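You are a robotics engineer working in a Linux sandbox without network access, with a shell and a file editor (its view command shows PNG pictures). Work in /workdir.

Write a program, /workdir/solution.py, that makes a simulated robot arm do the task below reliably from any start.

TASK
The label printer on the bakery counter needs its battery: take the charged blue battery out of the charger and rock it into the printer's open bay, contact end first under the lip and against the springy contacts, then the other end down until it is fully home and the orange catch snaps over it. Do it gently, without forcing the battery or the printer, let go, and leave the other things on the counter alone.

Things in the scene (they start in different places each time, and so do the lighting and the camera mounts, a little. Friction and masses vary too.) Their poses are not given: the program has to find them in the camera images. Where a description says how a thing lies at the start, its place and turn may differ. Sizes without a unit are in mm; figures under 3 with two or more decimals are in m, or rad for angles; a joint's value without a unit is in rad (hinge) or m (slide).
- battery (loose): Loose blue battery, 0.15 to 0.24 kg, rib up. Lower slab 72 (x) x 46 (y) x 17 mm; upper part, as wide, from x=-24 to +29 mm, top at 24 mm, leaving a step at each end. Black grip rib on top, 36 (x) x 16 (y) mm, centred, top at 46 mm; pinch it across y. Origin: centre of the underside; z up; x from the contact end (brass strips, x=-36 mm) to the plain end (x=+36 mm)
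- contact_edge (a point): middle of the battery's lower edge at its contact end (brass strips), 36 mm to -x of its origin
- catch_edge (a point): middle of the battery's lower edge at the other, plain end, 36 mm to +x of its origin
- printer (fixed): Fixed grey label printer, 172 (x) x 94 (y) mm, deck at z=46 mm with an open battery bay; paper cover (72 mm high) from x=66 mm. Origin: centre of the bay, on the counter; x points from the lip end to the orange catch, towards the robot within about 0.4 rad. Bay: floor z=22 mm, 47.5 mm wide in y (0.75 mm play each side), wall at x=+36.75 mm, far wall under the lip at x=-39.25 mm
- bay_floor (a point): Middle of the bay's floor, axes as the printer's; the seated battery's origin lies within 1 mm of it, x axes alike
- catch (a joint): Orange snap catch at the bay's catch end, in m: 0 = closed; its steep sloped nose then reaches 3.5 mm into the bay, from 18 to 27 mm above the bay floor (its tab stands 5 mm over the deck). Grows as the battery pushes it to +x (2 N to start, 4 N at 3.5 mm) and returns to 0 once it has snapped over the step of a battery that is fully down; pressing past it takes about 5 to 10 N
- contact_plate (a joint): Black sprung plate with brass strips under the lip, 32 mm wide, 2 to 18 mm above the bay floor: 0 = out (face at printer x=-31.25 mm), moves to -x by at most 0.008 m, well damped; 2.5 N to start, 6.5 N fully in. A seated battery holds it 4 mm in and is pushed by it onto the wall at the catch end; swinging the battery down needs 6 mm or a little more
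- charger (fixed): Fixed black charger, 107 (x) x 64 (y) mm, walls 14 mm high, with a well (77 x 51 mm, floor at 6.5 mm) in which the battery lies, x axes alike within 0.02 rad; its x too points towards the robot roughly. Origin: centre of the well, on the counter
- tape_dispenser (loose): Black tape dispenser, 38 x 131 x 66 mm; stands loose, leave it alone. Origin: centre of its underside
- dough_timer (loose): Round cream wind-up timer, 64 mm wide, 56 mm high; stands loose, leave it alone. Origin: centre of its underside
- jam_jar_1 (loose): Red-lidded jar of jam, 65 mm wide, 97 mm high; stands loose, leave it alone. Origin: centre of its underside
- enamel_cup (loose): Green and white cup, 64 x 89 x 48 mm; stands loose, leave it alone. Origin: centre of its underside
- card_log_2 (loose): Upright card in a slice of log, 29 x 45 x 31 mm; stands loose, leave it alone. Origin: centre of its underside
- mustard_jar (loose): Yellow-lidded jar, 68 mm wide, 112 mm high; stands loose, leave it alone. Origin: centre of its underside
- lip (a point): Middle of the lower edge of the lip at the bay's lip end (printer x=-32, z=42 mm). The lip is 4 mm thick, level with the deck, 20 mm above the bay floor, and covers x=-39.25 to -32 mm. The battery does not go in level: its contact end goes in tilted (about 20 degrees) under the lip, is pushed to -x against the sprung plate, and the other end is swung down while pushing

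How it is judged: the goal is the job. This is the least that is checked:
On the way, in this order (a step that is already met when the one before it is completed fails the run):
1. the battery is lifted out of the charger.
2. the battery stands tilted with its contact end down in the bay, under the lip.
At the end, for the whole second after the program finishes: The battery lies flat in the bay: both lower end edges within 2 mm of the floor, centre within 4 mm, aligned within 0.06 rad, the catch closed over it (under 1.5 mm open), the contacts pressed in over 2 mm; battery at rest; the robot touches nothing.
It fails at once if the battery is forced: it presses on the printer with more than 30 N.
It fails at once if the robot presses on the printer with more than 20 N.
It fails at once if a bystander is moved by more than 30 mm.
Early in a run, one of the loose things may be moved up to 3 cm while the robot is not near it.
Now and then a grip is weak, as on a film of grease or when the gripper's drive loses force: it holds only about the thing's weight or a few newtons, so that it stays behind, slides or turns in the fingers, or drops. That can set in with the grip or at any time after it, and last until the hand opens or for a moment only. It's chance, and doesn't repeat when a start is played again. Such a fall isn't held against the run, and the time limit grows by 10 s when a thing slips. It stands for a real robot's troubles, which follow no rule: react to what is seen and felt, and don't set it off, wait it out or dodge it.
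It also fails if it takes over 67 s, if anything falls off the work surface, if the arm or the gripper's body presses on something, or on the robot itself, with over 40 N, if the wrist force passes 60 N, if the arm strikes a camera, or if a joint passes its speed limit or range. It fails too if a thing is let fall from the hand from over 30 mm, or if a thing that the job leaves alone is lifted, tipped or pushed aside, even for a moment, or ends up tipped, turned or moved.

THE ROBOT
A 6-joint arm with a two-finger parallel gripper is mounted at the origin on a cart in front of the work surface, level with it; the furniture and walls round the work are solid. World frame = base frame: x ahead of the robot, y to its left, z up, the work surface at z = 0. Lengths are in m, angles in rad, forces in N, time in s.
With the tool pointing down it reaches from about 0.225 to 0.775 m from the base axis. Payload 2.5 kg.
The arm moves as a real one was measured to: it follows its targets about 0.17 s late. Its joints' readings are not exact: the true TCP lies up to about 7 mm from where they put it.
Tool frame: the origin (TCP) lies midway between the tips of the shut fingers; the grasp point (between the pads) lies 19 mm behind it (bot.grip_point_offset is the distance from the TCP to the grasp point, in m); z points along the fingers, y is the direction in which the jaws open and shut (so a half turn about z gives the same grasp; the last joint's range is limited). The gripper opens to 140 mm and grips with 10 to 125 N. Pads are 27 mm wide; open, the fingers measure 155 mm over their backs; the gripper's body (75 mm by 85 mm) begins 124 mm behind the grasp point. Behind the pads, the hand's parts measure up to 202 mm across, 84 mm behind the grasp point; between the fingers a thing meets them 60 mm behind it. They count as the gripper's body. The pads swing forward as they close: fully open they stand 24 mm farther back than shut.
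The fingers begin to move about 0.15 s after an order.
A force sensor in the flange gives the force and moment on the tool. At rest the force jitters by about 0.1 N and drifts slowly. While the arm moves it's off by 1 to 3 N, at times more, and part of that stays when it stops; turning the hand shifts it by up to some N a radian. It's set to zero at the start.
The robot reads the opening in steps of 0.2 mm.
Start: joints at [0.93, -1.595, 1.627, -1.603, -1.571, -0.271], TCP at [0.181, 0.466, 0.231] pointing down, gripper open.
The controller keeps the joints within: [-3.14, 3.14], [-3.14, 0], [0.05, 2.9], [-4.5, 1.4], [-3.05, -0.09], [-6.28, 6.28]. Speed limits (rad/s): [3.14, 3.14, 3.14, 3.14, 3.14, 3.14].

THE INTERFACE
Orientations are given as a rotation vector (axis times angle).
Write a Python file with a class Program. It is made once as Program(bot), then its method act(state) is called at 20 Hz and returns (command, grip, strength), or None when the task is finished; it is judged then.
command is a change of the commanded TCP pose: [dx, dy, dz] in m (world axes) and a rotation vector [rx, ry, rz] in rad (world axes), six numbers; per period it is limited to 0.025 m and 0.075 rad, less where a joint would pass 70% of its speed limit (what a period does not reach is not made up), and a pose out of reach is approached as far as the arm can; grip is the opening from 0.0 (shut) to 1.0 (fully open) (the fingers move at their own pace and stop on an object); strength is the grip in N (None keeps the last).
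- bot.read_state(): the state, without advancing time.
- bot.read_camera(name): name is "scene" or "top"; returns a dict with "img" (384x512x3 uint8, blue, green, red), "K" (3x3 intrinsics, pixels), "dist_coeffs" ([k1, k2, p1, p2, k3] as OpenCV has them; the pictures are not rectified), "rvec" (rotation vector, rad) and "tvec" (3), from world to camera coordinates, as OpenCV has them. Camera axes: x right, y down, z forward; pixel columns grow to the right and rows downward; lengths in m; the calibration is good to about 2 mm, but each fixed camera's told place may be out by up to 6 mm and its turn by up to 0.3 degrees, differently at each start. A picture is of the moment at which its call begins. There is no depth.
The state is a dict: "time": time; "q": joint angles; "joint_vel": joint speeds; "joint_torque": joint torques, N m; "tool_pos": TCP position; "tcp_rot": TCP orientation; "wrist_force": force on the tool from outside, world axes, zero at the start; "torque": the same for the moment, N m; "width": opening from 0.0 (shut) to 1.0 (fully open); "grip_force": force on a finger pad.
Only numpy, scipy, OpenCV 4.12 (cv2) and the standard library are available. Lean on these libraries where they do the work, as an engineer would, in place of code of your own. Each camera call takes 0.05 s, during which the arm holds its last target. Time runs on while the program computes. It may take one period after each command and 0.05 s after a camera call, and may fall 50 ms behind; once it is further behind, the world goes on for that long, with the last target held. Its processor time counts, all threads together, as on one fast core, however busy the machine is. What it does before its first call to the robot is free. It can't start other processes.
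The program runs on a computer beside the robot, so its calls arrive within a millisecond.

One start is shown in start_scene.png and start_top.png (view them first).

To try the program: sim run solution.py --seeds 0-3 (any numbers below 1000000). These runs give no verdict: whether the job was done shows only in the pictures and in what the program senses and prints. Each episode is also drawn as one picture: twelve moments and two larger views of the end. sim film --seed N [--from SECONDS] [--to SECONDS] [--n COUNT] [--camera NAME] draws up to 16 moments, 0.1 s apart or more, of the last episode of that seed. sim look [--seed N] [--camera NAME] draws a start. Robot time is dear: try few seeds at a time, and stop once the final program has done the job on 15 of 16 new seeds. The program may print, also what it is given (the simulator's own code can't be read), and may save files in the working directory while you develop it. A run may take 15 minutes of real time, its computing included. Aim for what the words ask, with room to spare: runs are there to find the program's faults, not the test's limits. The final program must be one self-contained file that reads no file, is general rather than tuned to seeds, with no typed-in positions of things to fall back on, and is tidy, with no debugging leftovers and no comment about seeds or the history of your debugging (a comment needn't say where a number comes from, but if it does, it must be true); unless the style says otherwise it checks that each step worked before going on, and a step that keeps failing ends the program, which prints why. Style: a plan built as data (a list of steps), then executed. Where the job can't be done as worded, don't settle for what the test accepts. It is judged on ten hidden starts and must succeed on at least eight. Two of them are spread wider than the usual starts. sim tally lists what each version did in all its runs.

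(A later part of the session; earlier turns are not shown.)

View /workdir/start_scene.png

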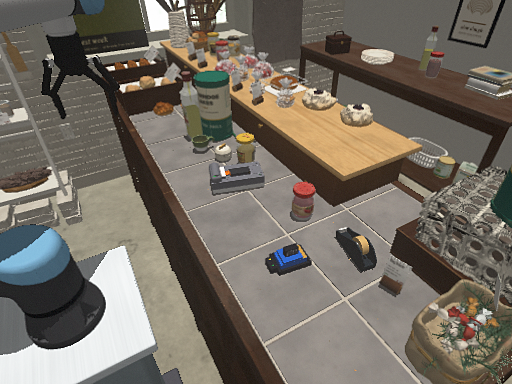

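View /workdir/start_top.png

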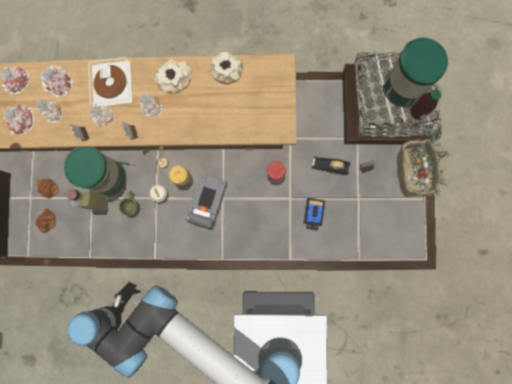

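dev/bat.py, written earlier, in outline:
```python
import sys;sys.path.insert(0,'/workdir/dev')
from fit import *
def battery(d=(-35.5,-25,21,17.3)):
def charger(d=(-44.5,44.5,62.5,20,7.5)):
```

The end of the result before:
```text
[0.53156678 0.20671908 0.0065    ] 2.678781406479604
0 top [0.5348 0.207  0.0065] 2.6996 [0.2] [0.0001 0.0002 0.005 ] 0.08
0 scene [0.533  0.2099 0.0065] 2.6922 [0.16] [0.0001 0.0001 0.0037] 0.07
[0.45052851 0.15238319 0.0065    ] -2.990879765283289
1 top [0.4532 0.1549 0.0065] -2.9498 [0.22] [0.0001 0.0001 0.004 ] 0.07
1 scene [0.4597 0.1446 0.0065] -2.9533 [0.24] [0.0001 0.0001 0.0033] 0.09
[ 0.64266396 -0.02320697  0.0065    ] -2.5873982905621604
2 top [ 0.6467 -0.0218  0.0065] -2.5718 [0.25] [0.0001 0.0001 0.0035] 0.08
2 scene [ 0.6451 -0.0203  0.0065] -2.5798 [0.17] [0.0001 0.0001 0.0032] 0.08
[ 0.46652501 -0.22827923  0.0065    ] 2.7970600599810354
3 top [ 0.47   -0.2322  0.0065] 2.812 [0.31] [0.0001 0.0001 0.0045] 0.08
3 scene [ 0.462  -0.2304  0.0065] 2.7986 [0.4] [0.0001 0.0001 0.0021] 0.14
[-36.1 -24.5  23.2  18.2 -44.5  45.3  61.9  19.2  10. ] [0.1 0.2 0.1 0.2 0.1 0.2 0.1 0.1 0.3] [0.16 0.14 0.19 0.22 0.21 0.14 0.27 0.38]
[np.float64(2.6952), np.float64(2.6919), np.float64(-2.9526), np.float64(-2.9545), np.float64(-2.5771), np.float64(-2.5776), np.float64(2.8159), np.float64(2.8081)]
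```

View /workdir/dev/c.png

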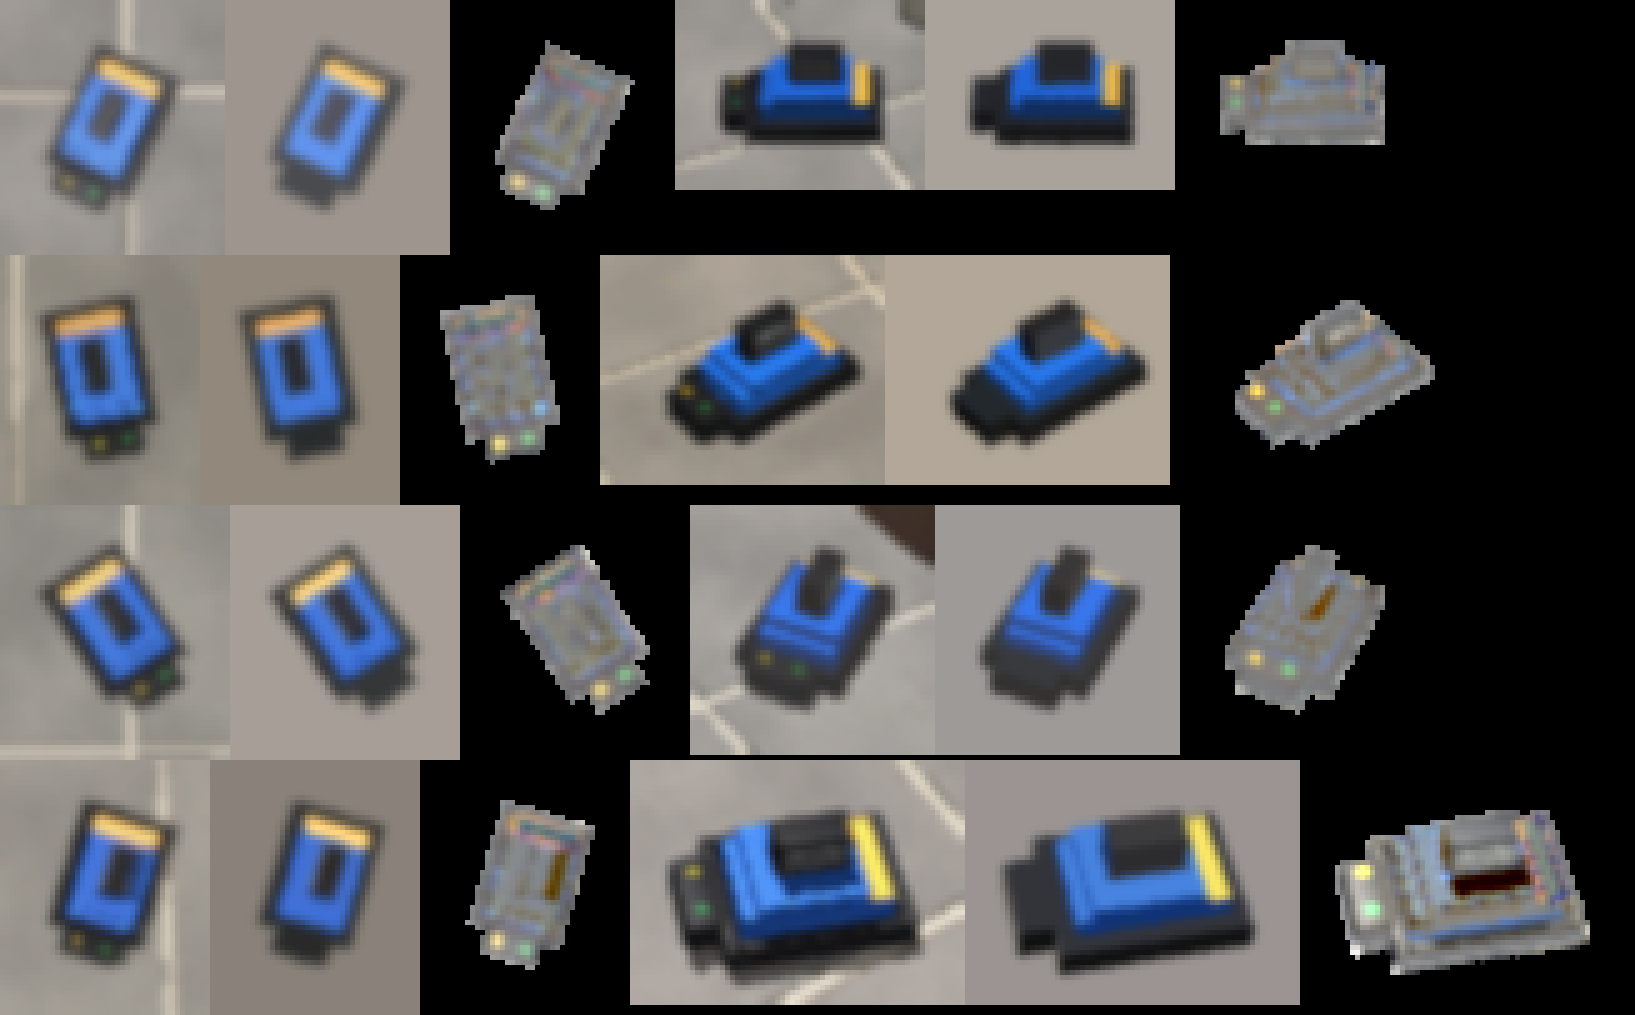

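```bash
cd /workdir; cat > dev/explore.py <<'E'
import sys;sys.path.insert(0,'/workdir/dev')
from bat import *
import pickle,time
DOWN=np.diag([-1.,1,-1])
def rv(R): return Rotation.from_matrix(R).as_rotvec()
class Program:
    def __init__(s,bot):
        s.bot=bot;s.st=bot.read_state();s.cmd=s.tcp();s.grip=1.;s.strength=40;s.log=[];s.shots=[];s.tag='';s.g=s.run()
    def tcp(s): return Pose(s.st['tool_pos'],rot(*s.st['tcp_rot']))
    def act(s,st):
        s.st=st;s.log.append((s.tag,st,s.cmd.p,s.cmd.R))
        try: T=next(s.g)
        except StopIteration:
            pickle.dump((s.log,s.shots,[(a.p,a.R) for a in (s.B,s.P)]),open('/workdir/data/e_%d.pkl'%(abs(s.B.p[1])*1000),'wb'));return None
        d=np.r_[T.p-s.cmd.p,rv(T.R@s.cmd.R.T)];s.cmd=T;return d,s.grip,s.strength
    def wait(s,t):
        for i in range(round(t*20)): yield s.cmd
    def move(s,T,v=.25,w=.8):
        a=s.cmd;d=T.p-a.p;r=rv(T.R@a.R.T);n=int(max(4,30*np.linalg.norm(d)/v,30*np.linalg.norm(r)/w))
        for i in range(1,n+1):
            u=i/n;u=u*u*(3-2*u);yield Pose(a.p+u*d,rot(*(u*r))@a.R)
    def snap(s,tag):
        d={n:[s.bot.read_camera(n)] for n in('scene','top')};s.shots.append((tag,d,s.bot.read_state()));return {n:Picture(d[n],n) for n in d}
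    def touch(s,d,v,L,F=4):
        yield from s.wait(.4);f0=s.st['wrist_force'];d=np.array(d,float)
        for i in range(int(L/v*20)):
            if -(s.st['wrist_force']-f0)@d>F: break
            yield Pose(s.cmd.p+d*v/20,s.cmd.R)
        yield from s.wait(.8)
    def run(s):
        P=s.snap('start');b=rough_printer(P['top']);p0=flat(b[1],b[2],0,b[3]);b0=rough_battery(P['top'])
        D=[-71.5,21.2,35.7,50.7,11.6,52.3,65.1,27.8,56.5,47.7];mk=lambda p,l:cv2.resize((l>0).astype('float32'),p.size,interpolation=cv2.INTER_AREA)>.1
        out=[]
        for q,M,m in((p0,printer(D),inner),(b0,battery()+charger(),mk)):
            x=np.mean([fit([Patch(P[n],M,q,8)],lambda x:[(q@flat(x[0],x[1],0,x[2]),None)],[.002,.002,.03],m,10)[0] for n in P],0);out.append(q@flat(x[0],x[1],0,x[2]))
        s.P,s.B=out;print(s.P.p,s.B.p)
        G=Pose((0,0,.028),rot(y=.2)@DOWN);up=lambda h:Pose((0,0,h))
        s.grip=40/140;s.tag='go'
        yield from s.move(up(.17)@s.B@G)
        yield from s.move(up(.05)@s.B@G);yield from s.wait(.6);s.snap('hover40')
        s.grip=0;yield from s.wait(1);s.snap('hover0')
        s.grip=40/140;yield from s.wait(.6)
        yield from s.move(up(.012)@s.B@G,.1);s.tag='touch'
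        yield from s.touch((0,0,-1),.01,.025);s.snap('touch');print('touch',s.tcp().p-s.B.p)
        s.tag='close';yield from s.move(up(.0015)@s.cmd);s.strength=20;s.grip=0;yield from s.wait(1.2);s.strength=90;yield from s.wait(.6);s.snap('grasp')
        s.tag='lift';yield from s.move(up(.05)@s.cmd,.1);yield from s.wait(.6);s.snap('lift')
        s.tag='carry';yield from s.move(up(.06)@s.cmd)
        T=s.P@Pose((-.02,0,.046),rot(y=-.47))@Pose((.036,0,0))@G
        yield from s.move(up(.08)@T);yield from s.move(up(.02)@T);yield from s.wait(.6);s.snap('above')
        T=s.P@Pose((-.055,0,.046),rot(y=-.47))@Pose((.036,0,0))@G
        yield from s.move(up(.02)@T);yield from s.wait(.4);s.snap('above2');s.tag='deck'
        yield from s.move(up(.008)@T);yield from s.touch((0,0,-1),.006,.02,3);s.snap('deck');print('deck',s.tcp().p-T.p)
        s.tag='stiff'
        for i in range(6):
            yield up(.0002)@s.cmd;yield from s.wait(.4)
E
sim run dev/explore.py --seeds 0-1
```

```text
seed 0: ran (25.17 s, 1.02 s of it while the program computed)
  peaks (forces smoothed over 0.04 s; joint_speed as a share of its limit): {'wrist_N': 19.59, 'joint_speed': 0.33}
  printed:
    [0.56050645 0.21229314 0.        ] [ 0.64585889 -0.02104123  0.0065    ]
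    touch [ 0.00083974 -0.00020753  0.02998699]
    deck [-2.73169193e-05  2.83568814e-05  3.67624414e-03]
seed 1: ran (23.89 s, 0.89 s of it while the program computed)
  peaks (forces smoothed over 0.04 s; joint_speed as a share of its limit): {'wrist_N': 21.21, 'joint_speed': 0.22}
  printed:
    [ 0.48744002 -0.2751504   0.        ] [0.45623455 0.14971266 0.0065    ]
    touch [ 0.00090645 -0.00012445  0.02910636]
    deck [-1.29518578e-05 -1.04211919e-04  5.14008626e-03]
seed 0 drawn, picture: /workdir/pics/film_6_0.png
seed 1 drawn, picture: /workdir/pics/film_6_1.png
2 run
```

```bash
cd /workdir; cat > dev/ev.py <<'E'
import sys;sys.path.insert(0,'/workdir/dev')
from bat import *
import pickle,glob
np.set_printoptions(precision=2,suppress=True,linewidth=200)
rows=[]
for f in sorted(glob.glob('data/e_*.pkl')):
    log,shots,(B,P)=pickle.load(open(f,'rb'))
    for n in('scene','top'):
        r=[]
        for tag,d,st in shots:
            if tag not in('hover40','hover0','grasp','lift','above','deck'):continue
            p=Picture(d[n],n);u,v=p.project(st['tool_pos']+[0,0,.02]).astype(int)
            im=cv2.resize(d[n][0]['img'][v-45:v+35,u-32:u+32],None,fx=5,fy=5,interpolation=cv2.INTER_CUBIC)
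            q=(p.project(st['tool_pos'])-(u-32,v-45)+.5)*5;cv2.circle(im,tuple(int(a) for a in q),3,(0,0,255),-1);r.append(im)
        rows.append(r)
    print(f)
    for i,(tag,st,p,R) in enumerate(log):
        if (tag in('touch','close','deck') and i%3==0) or i%8==0: print(tag,round(st['time'],2),p*1e3,(st['tool_pos']-p)*1e3,st['wrist_force'],st['torque'],round(st['width']*140,1),round(st['grip_force'],1))
sheet(rows,'dev/c.png')
E
python3 dev/ev.py
```

View /workdir/dev/c.png

View /workdir/pics/film_6_0.png

```text
data/e_149.pkl
 0.0 [180.71 466.21 231.2 ] [0. 0. 0.] [0. 0. 0.] [0.01 0.01 0.  ] 140.0 0.0
go 1.39 [199.62 444.5  229.37] [-10.56  12.2    1.  ] [ 0.06  0.47 -0.11] [0.05 0.04 0.01] 80.2 0.0
go 1.79 [247.3  389.73 224.75] [-20.25  23.74   2.08] [-1.92  0.87  0.33] [-0.    0.08  0.01] 40.0 0.0
go 2.19 [310.21 317.45 218.65] [-24.77  29.31   2.53] [-0.91  0.67 -0.45] [-0.09  0.14  0.01] 40.0 0.0
go 2.59 [374.82 243.23 212.39] [-24.21  28.79   2.41] [-2.62  0.19 -0.35] [-0.12  0.22  0.01] 40.0 0.0
go 2.99 [427.58 182.63 207.28] [-18.55  21.97   1.78] [-4.15 -0.98 -0.57] [-0.14  0.31 -0.02] 40.0 0.0
go 3.39 [454.95 151.19 204.62] [-7.63  8.91  0.7 ] [-4.04 -1.05 -0.54] [-0.14  0.34 -0.01] 40.0 0.0
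go 3.79 [456.23 149.71 157.27] [ 0.34  0.16 30.54] [-3.92 -0.28  0.82] [-0.09  0.36 -0.02] 40.0 0.0
go 4.19 [456.23 149.71  84.5 ] [ 0.3  -0.02 17.66] [-4.7  -0.96 -1.47] [-0.09  0.4  -0.01] 40.0 0.0
go 4.59 [456.23 149.71  84.5 ] [-0.02 -0.    0.15] [-4.44 -0.59 -0.67] [-0.09  0.39 -0.03] 40.0 0.0
go 5.09 [456.23 149.71  84.5 ] [-0.01 -0.01 -0.01] [-4.54 -0.71 -0.2 ] [-0.08  0.39 -0.02] 30.1 0.0
go 5.49 [456.23 149.71  84.5 ] [-0.01 -0.   -0.01] [-4.13 -0.63 -0.58] [-0.09  0.39 -0.02] 0.0 0.0
go 5.89 [456.23 149.71  84.5 ] [-0.  0.  0.] [-4.61 -0.52 -0.46] [-0.09  0.39 -0.03] 0.0 0.0
go 6.39 [456.23 149.71  84.5 ] [0.01 0.   0.  ] [-4.54 -0.62 -0.12] [-0.08  0.39 -0.01] 40.0 0.0
go 6.79 [456.23 149.71  73.08] [0.14 0.01 9.17] [-4.12 -0.5  -0.01] [-0.09  0.37 -0.01] 40.0 0.0
touch 7.19 [456.23 149.71  46.5 ] [-0.06 -0.01  5.07] [-4.85 -0.37 -0.85] [-0.08  0.4  -0.02] 40.0 0.0
touch 7.34 [456.23 149.71  46.5 ] [-0.08 -0.02  0.87] [-4.51 -0.2  -0.38] [-0.09  0.39 -0.  ] 40.0 0.0
touch 7.49 [456.23 149.71  46.5 ] [-0.01 -0.01  0.15] [-4.54 -0.56 -0.32] [-0.1   0.38 -0.02] 40.0 0.0
touch 7.59 [456.23 149.71  46.  ] [-0.   -0.    0.54] [-4.64 -0.65 -0.16] [-0.09  0.4  -0.01] 40.0 0.0
touch 7.64 [456.23 149.71  45.5 ] [-0.   -0.    0.93] [-4.58 -0.73 -0.03] [-0.08  0.38 -0.01] 40.0 0.0
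touch 7.79 [456.23 149.71  44.  ] [0.02 0.   1.47] [-4.5  -0.8   0.03] [-0.09  0.38 -0.02] 40.0 0.0
touch 7.94 [456.23 149.71  42.5 ] [-0.   -0.    1.53] [-4.11 -0.76  0.01] [-0.09  0.39 -0.01] 40.0 0.0
touch 7.99 [456.23 149.71  42.  ] [ 0.   -0.    1.55] [-3.97 -0.53  0.33] [-0.08  0.38 -0.02] 40.0 0.0
touch 8.09 [456.23 149.71  41.  ] [ 0.   -0.    1.56] [-4.36 -0.62  0.18] [-0.08  0.39 -0.02] 40.0 0.0
touch 8.24 [456.23 149.71  39.5 ] [-0.01 -0.    1.56] [-4.56 -0.41 -0.15] [-0.09  0.38 -0.02] 40.0 0.0
touch 8.39 [456.23 149.71  38.  ] [-0.   -0.01  1.55] [-4.32 -0.73 -0.07] [-0.1   0.38 -0.02] 40.0 0.0
touch 8.54 [456.23 149.71  36.5 ] [-0.01 -0.    1.55] [-4.57 -0.31 -0.32] [-0.1   0.39 -0.02] 40.0 0.0
touch 8.69 [456.23 149.71  35.  ] [-0.    0.    1.55] [-4.56 -0.61 -0.27] [-0.08  0.38 -0.02] 40.0 0.0
touch 8.79 [456.23 149.71  34.5 ] [ 0.28 -0.06  1.37] [-7.57 -0.54  9.94] [-0.37  0.92 -0.07] 40.0 5.1
touch 8.84 [456.23 149.71  34.5 ] [ 0.51 -0.07  1.25] [-8.59 -1.13 13.73] [-0.46  1.03 -0.1 ] 40.0 6.9
touch 8.99 [456.23 149.71  34.5 ] [ 0.82 -0.11  1.11] [-9.6  -0.98 16.71] [-0.57  1.15 -0.12] 40.0 8.5
touch 9.14 [456.23 149.71  34.5 ] [ 0.9  -0.12  1.11] [-9.57 -1.08 17.34] [-0.58  1.18 -0.13] 40.0 8.8
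touch 9.19 [456.23 149.71  34.5 ] [ 0.9  -0.11  1.1 ] [-9.77 -1.29 17.36] [-0.57  1.17 -0.12] 40.0 8.8
touch 9.29 [456.23 149.71  34.5 ] [ 0.9  -0.12  1.1 ] [-10.13  -0.86  17.43] [-0.59  1.19 -0.12] 40.0 8.8
touch 9.44 [456.23 149.71  34.5 ] [ 0.88 -0.12  1.09] [-10.09  -1.29  17.36] [-0.58  1.19 -0.13] 40.0 8.8
close 9.69 [456.23 149.71  34.73] [ 0.91 -0.12  0.87] [-9.65 -1.15 17.32] [-0.58  1.18 -0.12] 40.0 8.8
close 9.84 [456.23 149.71  36.  ] [ 0.75 -0.07 -0.14] [-5.92 -0.88  9.  ] [-0.35  0.31 -0.04] 40.0 4.5
close 9.99 [456.23 149.71  36.  ] [ 0.46 -0.02  0.2 ] [-3.97 -0.68  1.86] [-0.12 -0.08 -0.01] 40.0 1.2
close 10.09 [456.23 149.71  36.  ] [ 1.05 -0.22  0.89] [-4.51 -1.9  12.98] [-0.8  -0.33 -0.25] 18.0 9.0
close 10.14 [456.23 149.71  36.  ] [ 1.24 -0.75  1.08] [-3.37 -7.03 10.84] [-2.05 -0.56 -0.16] 14.9 28.2
close 10.29 [456.23 149.71  36.  ] [ 1.23 -0.76  1.08] [-2.81 -6.85 10.11] [-2.04 -0.64 -0.17] 14.9 28.1
close 10.44 [456.23 149.71  36.  ] [ 1.23 -0.77  1.08] [-2.75 -6.87 10.39] [-2.04 -0.64 -0.17] 14.9 28.1
close 10.49 [456.23 149.71  36.  ] [ 1.23 -0.77  1.07] [-3.32 -6.87  9.95] [-2.04 -0.65 -0.17] 14.9 28.1
close 10.59 [456.23 149.71  36.  ] [ 1.23 -0.77  1.07] [-3.23 -6.86 10.03] [-2.03 -0.66 -0.18] 14.9 28.1
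close 10.74 [456.23 149.71  36.  ] [ 1.23 -0.77  1.08] [-2.73 -6.89 10.26] [-2.04 -0.65 -0.18] 14.9 28.1
close 10.89 [456.23 149.71  36.  ] [ 1.23 -0.77  1.08] [-3.11 -6.69 10.07] [-2.05 -0.65 -0.19] 14.9 28.1
close 11.04 [456.23 149.71  36.  ] [ 1.24 -0.77  1.09] [-3.1  -7.11  9.97] [-2.04 -0.65 -0.17] 14.9 28.1
close 11.19 [456.23 149.71  36.  ] [ 1.45 -0.77  1.38] [-5.04 -7.21 15.48] [-2.1  -0.29 -0.19] 11.3 98.0
close 11.29 [456.23 149.71  36.  ] [ 1.45 -0.77  1.38] [-4.57 -7.54 15.57] [-2.1  -0.28 -0.19] 11.3 98.0
close 11.34 [456.23 149.71  36.  ] [ 1.46 -0.77  1.39] [-5.2  -7.51 15.23] [-2.11 -0.29 -0.18] 11.3 98.0
close 11.49 [456.23 149.71  36.  ] [ 1.46 -0.78  1.39] [-4.99 -7.35 15.33] [-2.1  -0.3  -0.18] 11.3 98.0
close 11.64 [456.23 149.71  36.  ] [ 1.47 -0.79  1.39] [-4.76 -7.34 15.42] [-2.1  -0.28 -0.18] 11.3 98.0
lift 11.79 [456.23 149.71  36.73] [ 1.46 -0.77  0.66] [-4.67 -7.43 14.94] [-2.09 -0.35 -0.17] 11.3 97.9
lift 12.19 [456.23 149.71  71.42] [ -0.11  -0.05 -15.92] [-4.72 -0.02 -2.1 ] [-0.1   0.51 -0.01] 11.3 95.4
lift 12.59 [456.23 149.71  86.  ] [ 0.01 -0.   -1.58] [-4.15  0.26 -1.91] [-0.11  0.5  -0.01] 11.3 95.4
lift 12.99 [456.23 149.71  86.  ] [-0.15 -0.01 -0.18] [-4.3  -0.21 -2.16] [-0.11  0.5  -0.01] 11.3 95.4
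carry 13.49 [456.23 149.71 146.  ] [  0.29  -0.02 -24.7 ] [-5.04 -0.86 -1.69] [-0.1   0.47 -0.02] 11.3 95.4
carry 13.89 [458.33 121.64 147.41] [-1.27 15.76 -1.21] [-4.41 -0.3  -2.5 ] [-0.03  0.48 -0.  ] 11.3 95.4
carry 14.29 [463.65  50.55 150.97] [-2.12 30.68 -1.73] [-4.08  0.66 -1.28] [-0.02  0.33 -0.  ] 11.3 95.4
carry 14.69 [470.71 -43.9  155.7 ] [-2.4  38.07 -2.  ] [-3.5  -0.56 -1.89] [ 0.    0.1  -0.01] 11.3 95.3
carry 15.09 [ 478.05 -142.04  160.61] [-2.36 37.77 -1.9 ] [-3.22 -0.91 -0.68] [ 0.03 -0.18 -0.  ] 11.3 95.3
carry 15.49 [ 484.19 -224.2   164.73] [-1.93 29.71 -1.52] [-2.64 -0.65 -1.35] [ 0.07 -0.41  0.01] 11.3 95.3
carry 15.89 [ 487.67 -270.71  167.06] [-0.97 13.95 -0.87] [-2.42 -0.52 -1.99] [ 0.1  -0.57  0.03] 11.3 95.3
carry 16.29 [ 487.99 -274.94  119.16] [ 0.41  0.09 32.29] [-2.02 -0.14  0.56] [ 0.17 -0.58 -0.01] 11.3 95.3
carry 16.69 [ 487.99 -274.94  107.27] [-0.1   0.12  0.63] [-2.25 -0.52 -0.8 ] [ 0.2  -0.63 -0.01] 11.3 95.3
carry 17.19 [ 504.36 -268.78  107.27] [-15.54  -5.7   -0.15] [-4.02 -0.36 -1.63] [ 0.11 -0.37  0.01] 11.3 95.3
carry 17.59 [ 520.74 -262.61  107.27] [-0.92 -0.25 -0.22] [-2.15 -0.11 -1.25] [ 0.2  -0.65 -0.01] 11.3 95.3
deck 17.89 [ 520.74 -262.61  101.27] [-0.03  0.02  5.55] [-2.57 -0.13 -0.41] [ 0.19 -0.58  0.  ] 11.3 95.3
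deck 18.04 [ 520.74 -262.61   95.27] [-0.    0.05  5.41] [-2.27 -0.09 -1.46] [ 0.19 -0.64 -0.  ] 11.3 95.3
deck 18.09 [ 520.74 -262.61   95.27] [-0.08  0.09  3.15] [-1.79 -0.79 -1.38] [ 0.21 -0.64  0.  ] 11.3 95.3
deck 18.19 [ 520.74 -262.61   95.27] [-0.12  0.11  0.83] [-2.09 -0.61 -0.83] [ 0.19 -0.64 -0.01] 11.3 95.3
deck 18.34 [ 520.74 -262.61   95.27] [-0.07  0.08 -0.  ] [-1.97 -0.36 -0.88] [ 0.19 -0.63 -0.  ] 11.3 95.3
deck 18.49 [ 520.74 -262.61   94.67] [-0.05  0.06  0.44] [-2.44 -0.46 -0.69] [ 0.19 -0.62  0.  ] 11.3 95.3
deck 18.64 [ 520.74 -262.61   93.77] [-0.05  0.06  0.72] [-1.98 -0.61 -0.71] [ 0.2  -0.62 -0.01] 11.3 95.3
deck 18.79 [ 520.74 -262.61   92.87] [-0.06  0.07  0.78] [-2.31 -0.59 -1.11] [ 0.19 -0.62 -0.01] 11.3 95.3
deck 18.89 [ 520.74 -262.61   92.27] [-0.05  0.07  0.79] [-2.24 -0.62 -1.  ] [ 0.18 -0.62 -0.  ] 11.3 95.3
deck 18.94 [ 520.74 -262.61   91.97] [-0.06  0.05  0.82] [-2.71 -0.39  1.71] [ 0.25 -0.27 -0.05] 11.3 95.4
deck 19.09 [ 520.74 -262.61   91.67] [-0.02 -0.05  0.82] [-4.28  0.75  9.04] [ 0.48  0.8  -0.17] 11.3 96.0
deck 19.24 [ 520.74 -262.61   91.67] [-0.01 -0.1   0.76] [-5.03  1.89 10.91] [ 0.66  1.21 -0.22] 11.3 96.2
deck 19.29 [ 520.74 -262.61   91.67] [-0.01 -0.08  0.75] [-5.03  1.63 10.83] [ 0.68  1.23 -0.23] 11.3 96.2
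deck 19.39 [ 520.74 -262.61   91.67] [-0.01 -0.1   0.74] [-5.13  1.58 10.98] [ 0.69  1.26 -0.23] 11.3 96.2
deck 19.54 [ 520.74 -262.61   91.67] [-0.01 -0.1   0.75] [-5.29  1.23 11.31] [ 0.69  1.27 -0.25] 11.3 96.2
deck 19.69 [ 520.74 -262.61   91.67] [-0.   -0.1   0.76] [-5.15  1.34 11.44] [ 0.69  1.27 -0.24] 11.3 96.2
stiff 20.19 [ 520.74 -262.61   91.87] [-0.01 -0.08  0.59] [-4.88  1.15  8.92] [ 0.58  0.95 -0.19] 11.3 96.2
stiff 20.59 [ 520.74 -262.61   92.07] [-0.01 -0.08  0.45] [-4.14  0.54  7.56] [ 0.47  0.63 -0.16] 11.3 96.1
stiff 20.99 [ 520.74 -262.61   92.27] [ 0.01 -0.05  0.32] [-3.5   0.28  5.34] [ 0.39  0.34 -0.13] 11.3 95.9
stiff 21.39 [ 520.74 -262.61   92.47] [ 0.   -0.03  0.17] [-3.34 -0.1   4.12] [ 0.31  0.09 -0.09] 11.3 95.8
stiff 21.79 [ 520.74 -262.61   92.67] [ 0.   -0.04  0.03] [-2.72  0.07  2.83] [ 0.24 -0.13 -0.06] 11.3 95.7
stiff 22.19 [ 520.74 -262.61   92.87] [-0.   -0.03 -0.12] [-2.41 -0.42  1.9 ] [ 0.18 -0.31 -0.03] 11.3 95.6
stiff 22.59 [ 520.74 -262.61   92.87] [-0.01 -0.   -0.03] [-2.3  -0.78  0.65] [ 0.12 -0.53 -0.01] 11.3 95.5
data/e_21.pkl
 0.0 [180.71 466.2  231.19] [0. 0. 0.] [0. 0. 0.] [-0. -0.  0.] 140.0 0.0
go 1.52 [193.74 452.56 230.45] [-7.37  7.72  0.38] [-0.8   0.58 -0.01] [0.04 0.03 0.01] 80.2 0.0
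go 1.93 [229.09 415.53 228.42] [-15.42  16.37   0.92] [ 0.77  0.69 -0.22] [ 0.02  0.04 -0.01] 40.0 0.0
go 2.33 [281.19 360.96 225.43] [-21.28  22.78   1.3 ] [0.36 0.54 0.2 ] [-0.04  0.04  0.01] 40.0 0.0
go 2.73 [344.45 294.69 221.8 ] [-25.05  26.99   1.49] [ 1.06  0.44 -0.83] [-0.09  0.06 -0.01] 40.0 0.0
go 3.12 [413.29 222.58 217.85] [-26.7   28.9    1.53] [ 1.45 -0.12  0.04] [-0.15  0.09 -0.01] 40.0 0.0
go 3.52 [482.13 150.47 213.9 ] [-26.25  28.41   1.6 ] [ 2.52 -0.52 -0.1 ] [-0.17  0.1  -0.03] 40.0 0.0
go 3.92 [545.39  84.2  210.27] [-23.65  25.48   1.48] [ 1.88 -0.7   0.39] [-0.22  0.15 -0.03] 40.0 0.0
go 4.33 [597.48  29.63 207.28] [-18.88  20.19   1.21] [ 2.1  -1.28  0.79] [-0.26  0.17 -0.03] 40.0 0.0
go 4.72 [632.83  -7.4  205.25] [-11.92  12.66   0.73] [ 3.22 -1.53  0.91] [-0.28  0.19 -0.05] 40.0 0.0
go 5.12 [645.86 -21.04 204.5 ] [-2.78  2.87  0.13] [ 2.39 -1.9   0.78] [-0.3   0.19 -0.05] 40.0 0.0
go 5.53 [645.86 -21.04 131.73] [ 0.52 -0.13 36.78] [ 3.08 -2.2   2.47] [-0.26  0.2  -0.04] 40.0 0.0
go 5.92 [645.86 -21.04  84.5 ] [-0.14  0.05  6.08] [ 3.59 -1.74  0.73] [-0.29  0.23 -0.05] 40.0 0.0
go 6.33 [645.86 -21.04  84.5 ] [-0.01  0.02  0.05] [ 3.27 -1.94  1.25] [-0.28  0.21 -0.05] 40.0 0.0
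go 6.83 [645.86 -21.04  84.5 ] [-0.01  0.    0.  ] [ 3.45 -1.48  1.35] [-0.28  0.21 -0.03] 5.1 0.0
go 7.22 [645.86 -21.04  84.5 ] [-0.01  0.   -0.  ] [ 3.18 -1.57  1.29] [-0.27  0.22 -0.04] 0.0 0.0
go 7.72 [645.86 -21.04  84.5 ] [-0.01 -0.    0.01] [ 3.05 -1.74  1.32] [-0.27  0.2  -0.04] 0.0 0.0
go 8.12 [645.86 -21.04  84.5 ] [ 0.   -0.    0.01] [ 3.23 -1.54  1.15] [-0.27  0.21 -0.05] 40.0 0.0
go 8.53 [645.86 -21.04  62.92] [ 0.16 -0.05 13.64] [ 2.88 -1.43  1.56] [-0.27  0.2  -0.05] 40.0 0.0
touch 8.82 [645.86 -21.04  46.5 ] [-0.08  0.02  5.05] [ 3.08 -1.55  0.27] [-0.28  0.23 -0.06] 40.0 0.0
touch 8.93 [645.86 -21.04  46.5 ] [-0.11  0.03  1.56] [ 3.02 -1.85  1.41] [-0.28  0.22 -0.05] 40.0 0.0
touch 8.97 [645.86 -21.04  46.5 ] [-0.09  0.03  0.83] [ 3.21 -2.4   1.3 ] [-0.28  0.21 -0.04] 40.0 0.0
touch 9.12 [645.86 -21.04  46.5 ] [-0.01  0.01  0.14] [ 2.95 -1.73  1.68] [-0.28  0.22 -0.04] 40.0 0.0
touch 9.28 [645.86 -21.04  45.5 ] [0.   0.01 0.94] [ 3.01 -1.66  1.82] [-0.28  0.22 -0.05] 40.0 0.0
touch 9.32 [645.86 -21.04  45.  ] [0.02 0.02 1.22] [ 3.04 -1.72  1.5 ] [-0.27  0.22 -0.05] 40.0 0.0
touch 9.43 [645.86 -21.04  44.  ] [0.02 0.   1.48] [ 3.05 -1.8   1.5 ] [-0.27  0.22 -0.05] 40.0 0.0
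touch 9.57 [645.86 -21.04  42.5 ] [-0.    0.    1.55] [ 3.2  -1.85  1.22] [-0.27  0.22 -0.04] 40.0 0.0
touch 9.72 [645.86 -21.04  41.  ] [-0.01  0.01  1.56] [ 2.97 -1.96  1.11] [-0.28  0.22 -0.05] 40.0 0.0
touch 9.88 [645.86 -21.04  39.5 ] [-0.01  0.02  1.57] [ 3.16 -1.71  1.43] [-0.27  0.21 -0.04] 40.0 0.0
touch 10.03 [645.86 -21.04  38.  ] [-0.01  0.01  1.57] [ 3.01 -1.68  0.82] [-0.27  0.22 -0.05] 40.0 0.0
touch 10.12 [645.86 -21.04  37.  ] [-0.    0.01  1.56] [ 3.34 -1.31  1.23] [-0.26  0.21 -0.05] 40.0 0.0
touch 10.18 [645.86 -21.04  36.5 ] [-0.02  0.02  1.55] [ 3.45 -1.7   1.49] [-0.26  0.21 -0.04] 40.0 0.0
touch 10.32 [645.86 -21.04  35.  ] [ 0.18 -0.07  1.87] [ 0.22 -1.54  9.22] [-0.12  0.79 -0.01] 40.0 3.8
touch 10.47 [645.86 -21.04  35.  ] [ 0.67 -0.16  1.53] [-1.19 -1.51 16.28] [0.14 0.95 0.1 ] 40.0 7.4
touch 10.53 [645.86 -21.04  35.  ] [ 0.73 -0.2   1.51] [-1.42 -1.27 16.62] [0.16 0.96 0.1 ] 40.0 7.7
touch 10.62 [645.86 -21.04  35.  ] [ 0.82 -0.2   1.5 ] [-1.63 -1.17 17.33] [0.17 0.96 0.11] 40.0 7.9
touch 10.78 [645.86 -21.04  35.  ] [ 0.83 -0.19  1.49] [-1.42 -1.04 17.37] [0.2  0.97 0.12] 40.0 8.0
touch 10.93 [645.86 -21.04  35.  ] [ 0.83 -0.2   1.47] [-1.72 -1.11 17.27] [0.21 0.98 0.11] 40.0 8.0
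touch 11.07 [645.86 -21.04  35.  ] [ 0.83 -0.19  1.48] [-1.86 -1.07 17.32] [0.19 0.98 0.12] 40.0 8.0
close 11.32 [645.86 -21.04  35.75] [ 0.82 -0.19  0.76] [-1.4  -1.12 16.59] [0.16 0.89 0.12] 40.0 7.6
close 11.43 [645.86 -21.04  36.5 ] [ 0.7  -0.15  0.2 ] [ 1.44 -1.41 11.03] [0.01 0.35 0.04] 40.0 4.9
close 11.47 [645.86 -21.04  36.5 ] [ 0.64 -0.13  0.34] [ 2.78 -1.4   7.83] [-0.07 -0.   -0.01] 40.0 3.4
close 11.62 [645.86 -21.04  36.5 ] [ 0.82 -0.48  0.81] [ 4.42 -5.94 10.78] [-1.3  -0.94 -0.26] 30.3 4.8
close 11.78 [645.86 -21.04  36.5 ] [ 1.02 -0.09  1.36] [ 3.27 -0.75 13.1 ] [ 0.26 -0.34 -0.03] 14.9 30.1
close 11.82 [645.86 -21.04  36.5 ] [ 1.05 -0.08  1.39] [ 3.34 -0.82 13.2 ] [ 0.25 -0.33 -0.03] 14.9 30.1
close 11.93 [645.86 -21.04  36.5 ] [ 1.04 -0.07  1.39] [ 2.72 -0.97 12.95] [ 0.25 -0.36 -0.04] 14.9 30.1
close 12.07 [645.86 -21.04  36.5 ] [ 1.03 -0.1   1.38] [ 3.08 -0.63 12.83] [ 0.23 -0.36 -0.03] 14.9 30.1
close 12.22 [645.86 -21.04  36.5 ] [ 1.03 -0.09  1.37] [ 2.81 -0.46 12.79] [ 0.23 -0.36 -0.03] 14.9 30.1
close 12.38 [645.86 -21.04  36.5 ] [ 1.03 -0.09  1.37] [ 3.1  -0.69 12.4 ] [ 0.24 -0.36 -0.04] 14.9 30.1
close 12.53 [645.86 -21.04  36.5 ] [ 1.04 -0.09  1.39] [ 3.09 -0.91 12.63] [ 0.24 -0.36 -0.03] 14.9 30.1
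close 12.62 [645.86 -21.04  36.5 ] [ 1.04 -0.1   1.38] [ 3.23 -0.92 12.85] [ 0.24 -0.37 -0.04] 14.9 30.1
close 12.68 [645.86 -21.04  36.5 ] [ 1.18 -0.22  1.7 ] [ 1.43 -1.49 17.63] [ 0.13 -0.    0.04] 11.5 98.9
close 12.82 [645.86 -21.04  36.5 ] [ 1.19 -0.22  1.71] [ 1.73 -1.31 16.43] [ 0.18 -0.07  0.03] 11.5 98.8
close 12.97 [645.86 -21.04  36.5 ] [ 1.18 -0.22  1.68] [ 1.62 -1.21 16.35] [ 0.18 -0.06  0.04] 11.5 98.8
close 13.03 [645.86 -21.04  36.5 ] [ 1.19 -0.23  1.7 ] [ 1.63 -1.6  16.37] [ 0.17 -0.07  0.03] 11.5 98.8
close 13.12 [645.86 -21.04  36.5 ] [ 1.18 -0.24  1.69] [ 1.69 -1.47 16.48] [ 0.17 -0.08  0.03] 11.5 98.8
lift 13.53 [645.86 -21.04  45.27] [ 0.27 -0.07 -6.56] [ 3.03 -1.6  -0.94] [-0.33  0.37 -0.03] 11.3 96.4
lift 13.93 [645.86 -21.04  81.3 ] [ -0.05   0.   -13.34] [ 2.96 -2.35 -0.23] [-0.34  0.29 -0.04] 11.3 96.4
lift 14.32 [645.86 -21.04  86.5 ] [-0.07  0.02 -0.53] [ 3.32 -1.61 -0.72] [-0.34  0.29 -0.04] 11.3 96.4
carry 14.82 [645.86 -21.04  89.82] [-0.14  0.01 -3.49] [ 3.2  -1.72 -0.79] [-0.34  0.3  -0.05] 11.3 96.4
carry 15.22 [645.21 -19.26 146.66] [ 1.08 -1.81 -9.13] [ 3.29 -1.57  1.24] [-0.33  0.24 -0.04] 11.3 96.4
carry 15.62 [631.99  17.08 149.9 ] [  6.38 -17.83  -1.91] [ 4.64 -2.38 -0.71] [-0.38  0.18 -0.06] 11.3 96.4
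carry 16.02 [608.34  82.09 155.69] [  9.87 -26.62  -2.64] [ 4.71 -4.44 -1.14] [-0.31 -0.07 -0.06] 11.3 96.4
carry 16.43 [583.03 151.63 161.88] [  9.85 -26.16  -2.56] [ 4.06 -5.74 -1.91] [-0.33 -0.41 -0.06] 11.3 96.3
carry 16.82 [564.87 201.56 166.33] [  6.13 -16.4   -1.67] [ 5.09 -5.77 -2.19] [-0.41 -0.67 -0.06] 11.3 96.3
carry 17.23 [561.05 212.07 143.65] [ 0.63 -1.05 20.54] [ 4.52 -7.27 -1.46] [-0.46 -0.69 -0.04] 11.3 96.3
carry 17.62 [561.05 212.07 107.27] [-0.21 -0.04  2.53] [ 4.25 -6.68 -4.02] [-0.53 -0.79 -0.02] 11.3 96.3
carry 18.02 [561.05 212.07 107.27] [-0.06 -0.02 -0.1 ] [ 4.51 -6.63 -2.58] [-0.51 -0.77 -0.03] 11.3 96.3
carry 18.52 [593.37 198.64 107.27] [-2.83  1.11 -0.18] [ 4.62 -7.23 -2.87] [-0.57 -0.88 -0.02] 11.3 96.3
deck 18.93 [593.37 198.64 101.27] [-0.02  0.01  5.58] [ 4.05 -6.86 -2.72] [-0.52 -0.73 -0.02] 11.3 96.3
deck 19.02 [593.37 198.64  95.27] [0.06 0.   8.17] [ 4.34 -7.17 -2.86] [-0.52 -0.77 -0.03] 11.3 96.3
deck 19.07 [593.37 198.64  95.27] [ 0.   -0.01  5.45] [ 4.13 -7.4  -3.48] [-0.54 -0.78 -0.03] 11.3 96.3
deck 19.23 [593.37 198.64  95.27] [-0.13 -0.02  0.87] [ 4.37 -6.74 -2.82] [-0.52 -0.79 -0.02] 11.3 96.3
deck 19.38 [593.37 198.64  95.27] [-0.07 -0.01  0.04] [ 3.95 -6.82 -3.27] [-0.52 -0.77 -0.03] 11.3 96.3
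deck 19.43 [593.37 198.64  95.27] [-0.07 -0.02 -0.04] [ 4.24 -6.74 -3.06] [-0.52 -0.76 -0.03] 11.3 96.3
deck 19.52 [593.37 198.64  94.67] [-0.05 -0.    0.46] [ 4.52 -7.14 -3.06] [-0.51 -0.77 -0.03] 11.3 96.3
deck 19.68 [593.37 198.64  93.77] [-0.06 -0.02  0.74] [ 4.25 -6.9  -3.09] [-0.51 -0.77 -0.03] 11.3 96.3
deck 19.82 [593.37 198.64  92.87] [-0.06 -0.02  0.8 ] [ 4.12 -6.87 -2.94] [-0.52 -0.76 -0.04] 11.3 96.3
deck 19.98 [593.37 198.64  91.97] [-0.06 -0.01  0.8 ] [ 4.29 -7.12 -2.94] [-0.52 -0.76 -0.03] 11.3 96.3
deck 20.12 [593.37 198.64  91.07] [-0.07 -0.02  0.81] [ 4.15 -6.76 -2.74] [-0.52 -0.77 -0.02] 11.3 96.3
deck 20.23 [593.37 198.64  90.47] [-0.06 -0.02  0.82] [ 3.76 -6.87 -0.65] [-0.48 -0.47 -0.01] 11.3 96.5
deck 20.27 [593.37 198.64  90.17] [-0.04  0.    0.99] [ 2.99 -7.46  2.38] [-0.47  0.06  0.04] 11.3 96.8
deck 20.43 [593.37 198.64  90.17] [-0.03  0.02  0.81] [ 1.39 -8.    7.49] [-0.45  1.04  0.11] 11.5 97.3
deck 20.57 [593.37 198.64  90.17] [-0.03  0.04  0.77] [ 1.4  -7.88  8.66] [-0.44  1.22  0.13] 11.5 97.4
deck 20.62 [593.37 198.64  90.17] [-0.03  0.04  0.77] [ 1.05 -7.53  8.67] [-0.45  1.23  0.13] 11.5 97.4
deck 20.73 [593.37 198.64  90.17] [-0.03  0.02  0.77] [ 0.83 -7.61  8.83] [-0.44  1.24  0.13] 11.5 97.4
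deck 20.88 [593.37 198.64  90.17] [-0.03  0.04  0.76] [ 1.16 -8.07  8.98] [-0.45  1.24  0.13] 11.5 97.4
deck 21.02 [593.37 198.64  90.17] [-0.03  0.04  0.77] [ 1.04 -7.63  8.84] [-0.45  1.25  0.13] 11.5 97.4
stiff 21.52 [593.37 198.64  90.37] [-0.03  0.02  0.63] [ 1.76 -7.38  6.98] [-0.44  0.92  0.1 ] 11.5 97.3
stiff 21.93 [593.37 198.64  90.57] [-0.01  0.02  0.48] [ 2.23 -7.34  5.03] [-0.43  0.53  0.07] 11.5 97.2
stiff 22.32 [593.37 198.64  90.77] [-0.01  0.02  0.34] [ 2.81 -7.21  3.34] [-0.44  0.23  0.04] 11.3 97.0
stiff 22.73 [593.37 198.64  90.97] [-0.01  0.01  0.2 ] [ 3.23 -7.27  1.34] [-0.44 -0.06  0.03] 11.3 96.8
stiff 23.12 [593.37 198.64  91.17] [-0.02  0.02  0.05] [ 3.54 -7.07  0.56] [-0.47 -0.31  0.01] 11.3 96.7
stiff 23.52 [593.37 198.64  91.37] [-0.01 -0.01 -0.08] [ 3.94 -6.81 -0.6 ] [-0.47 -0.47 -0.  ] 11.3 96.6
```

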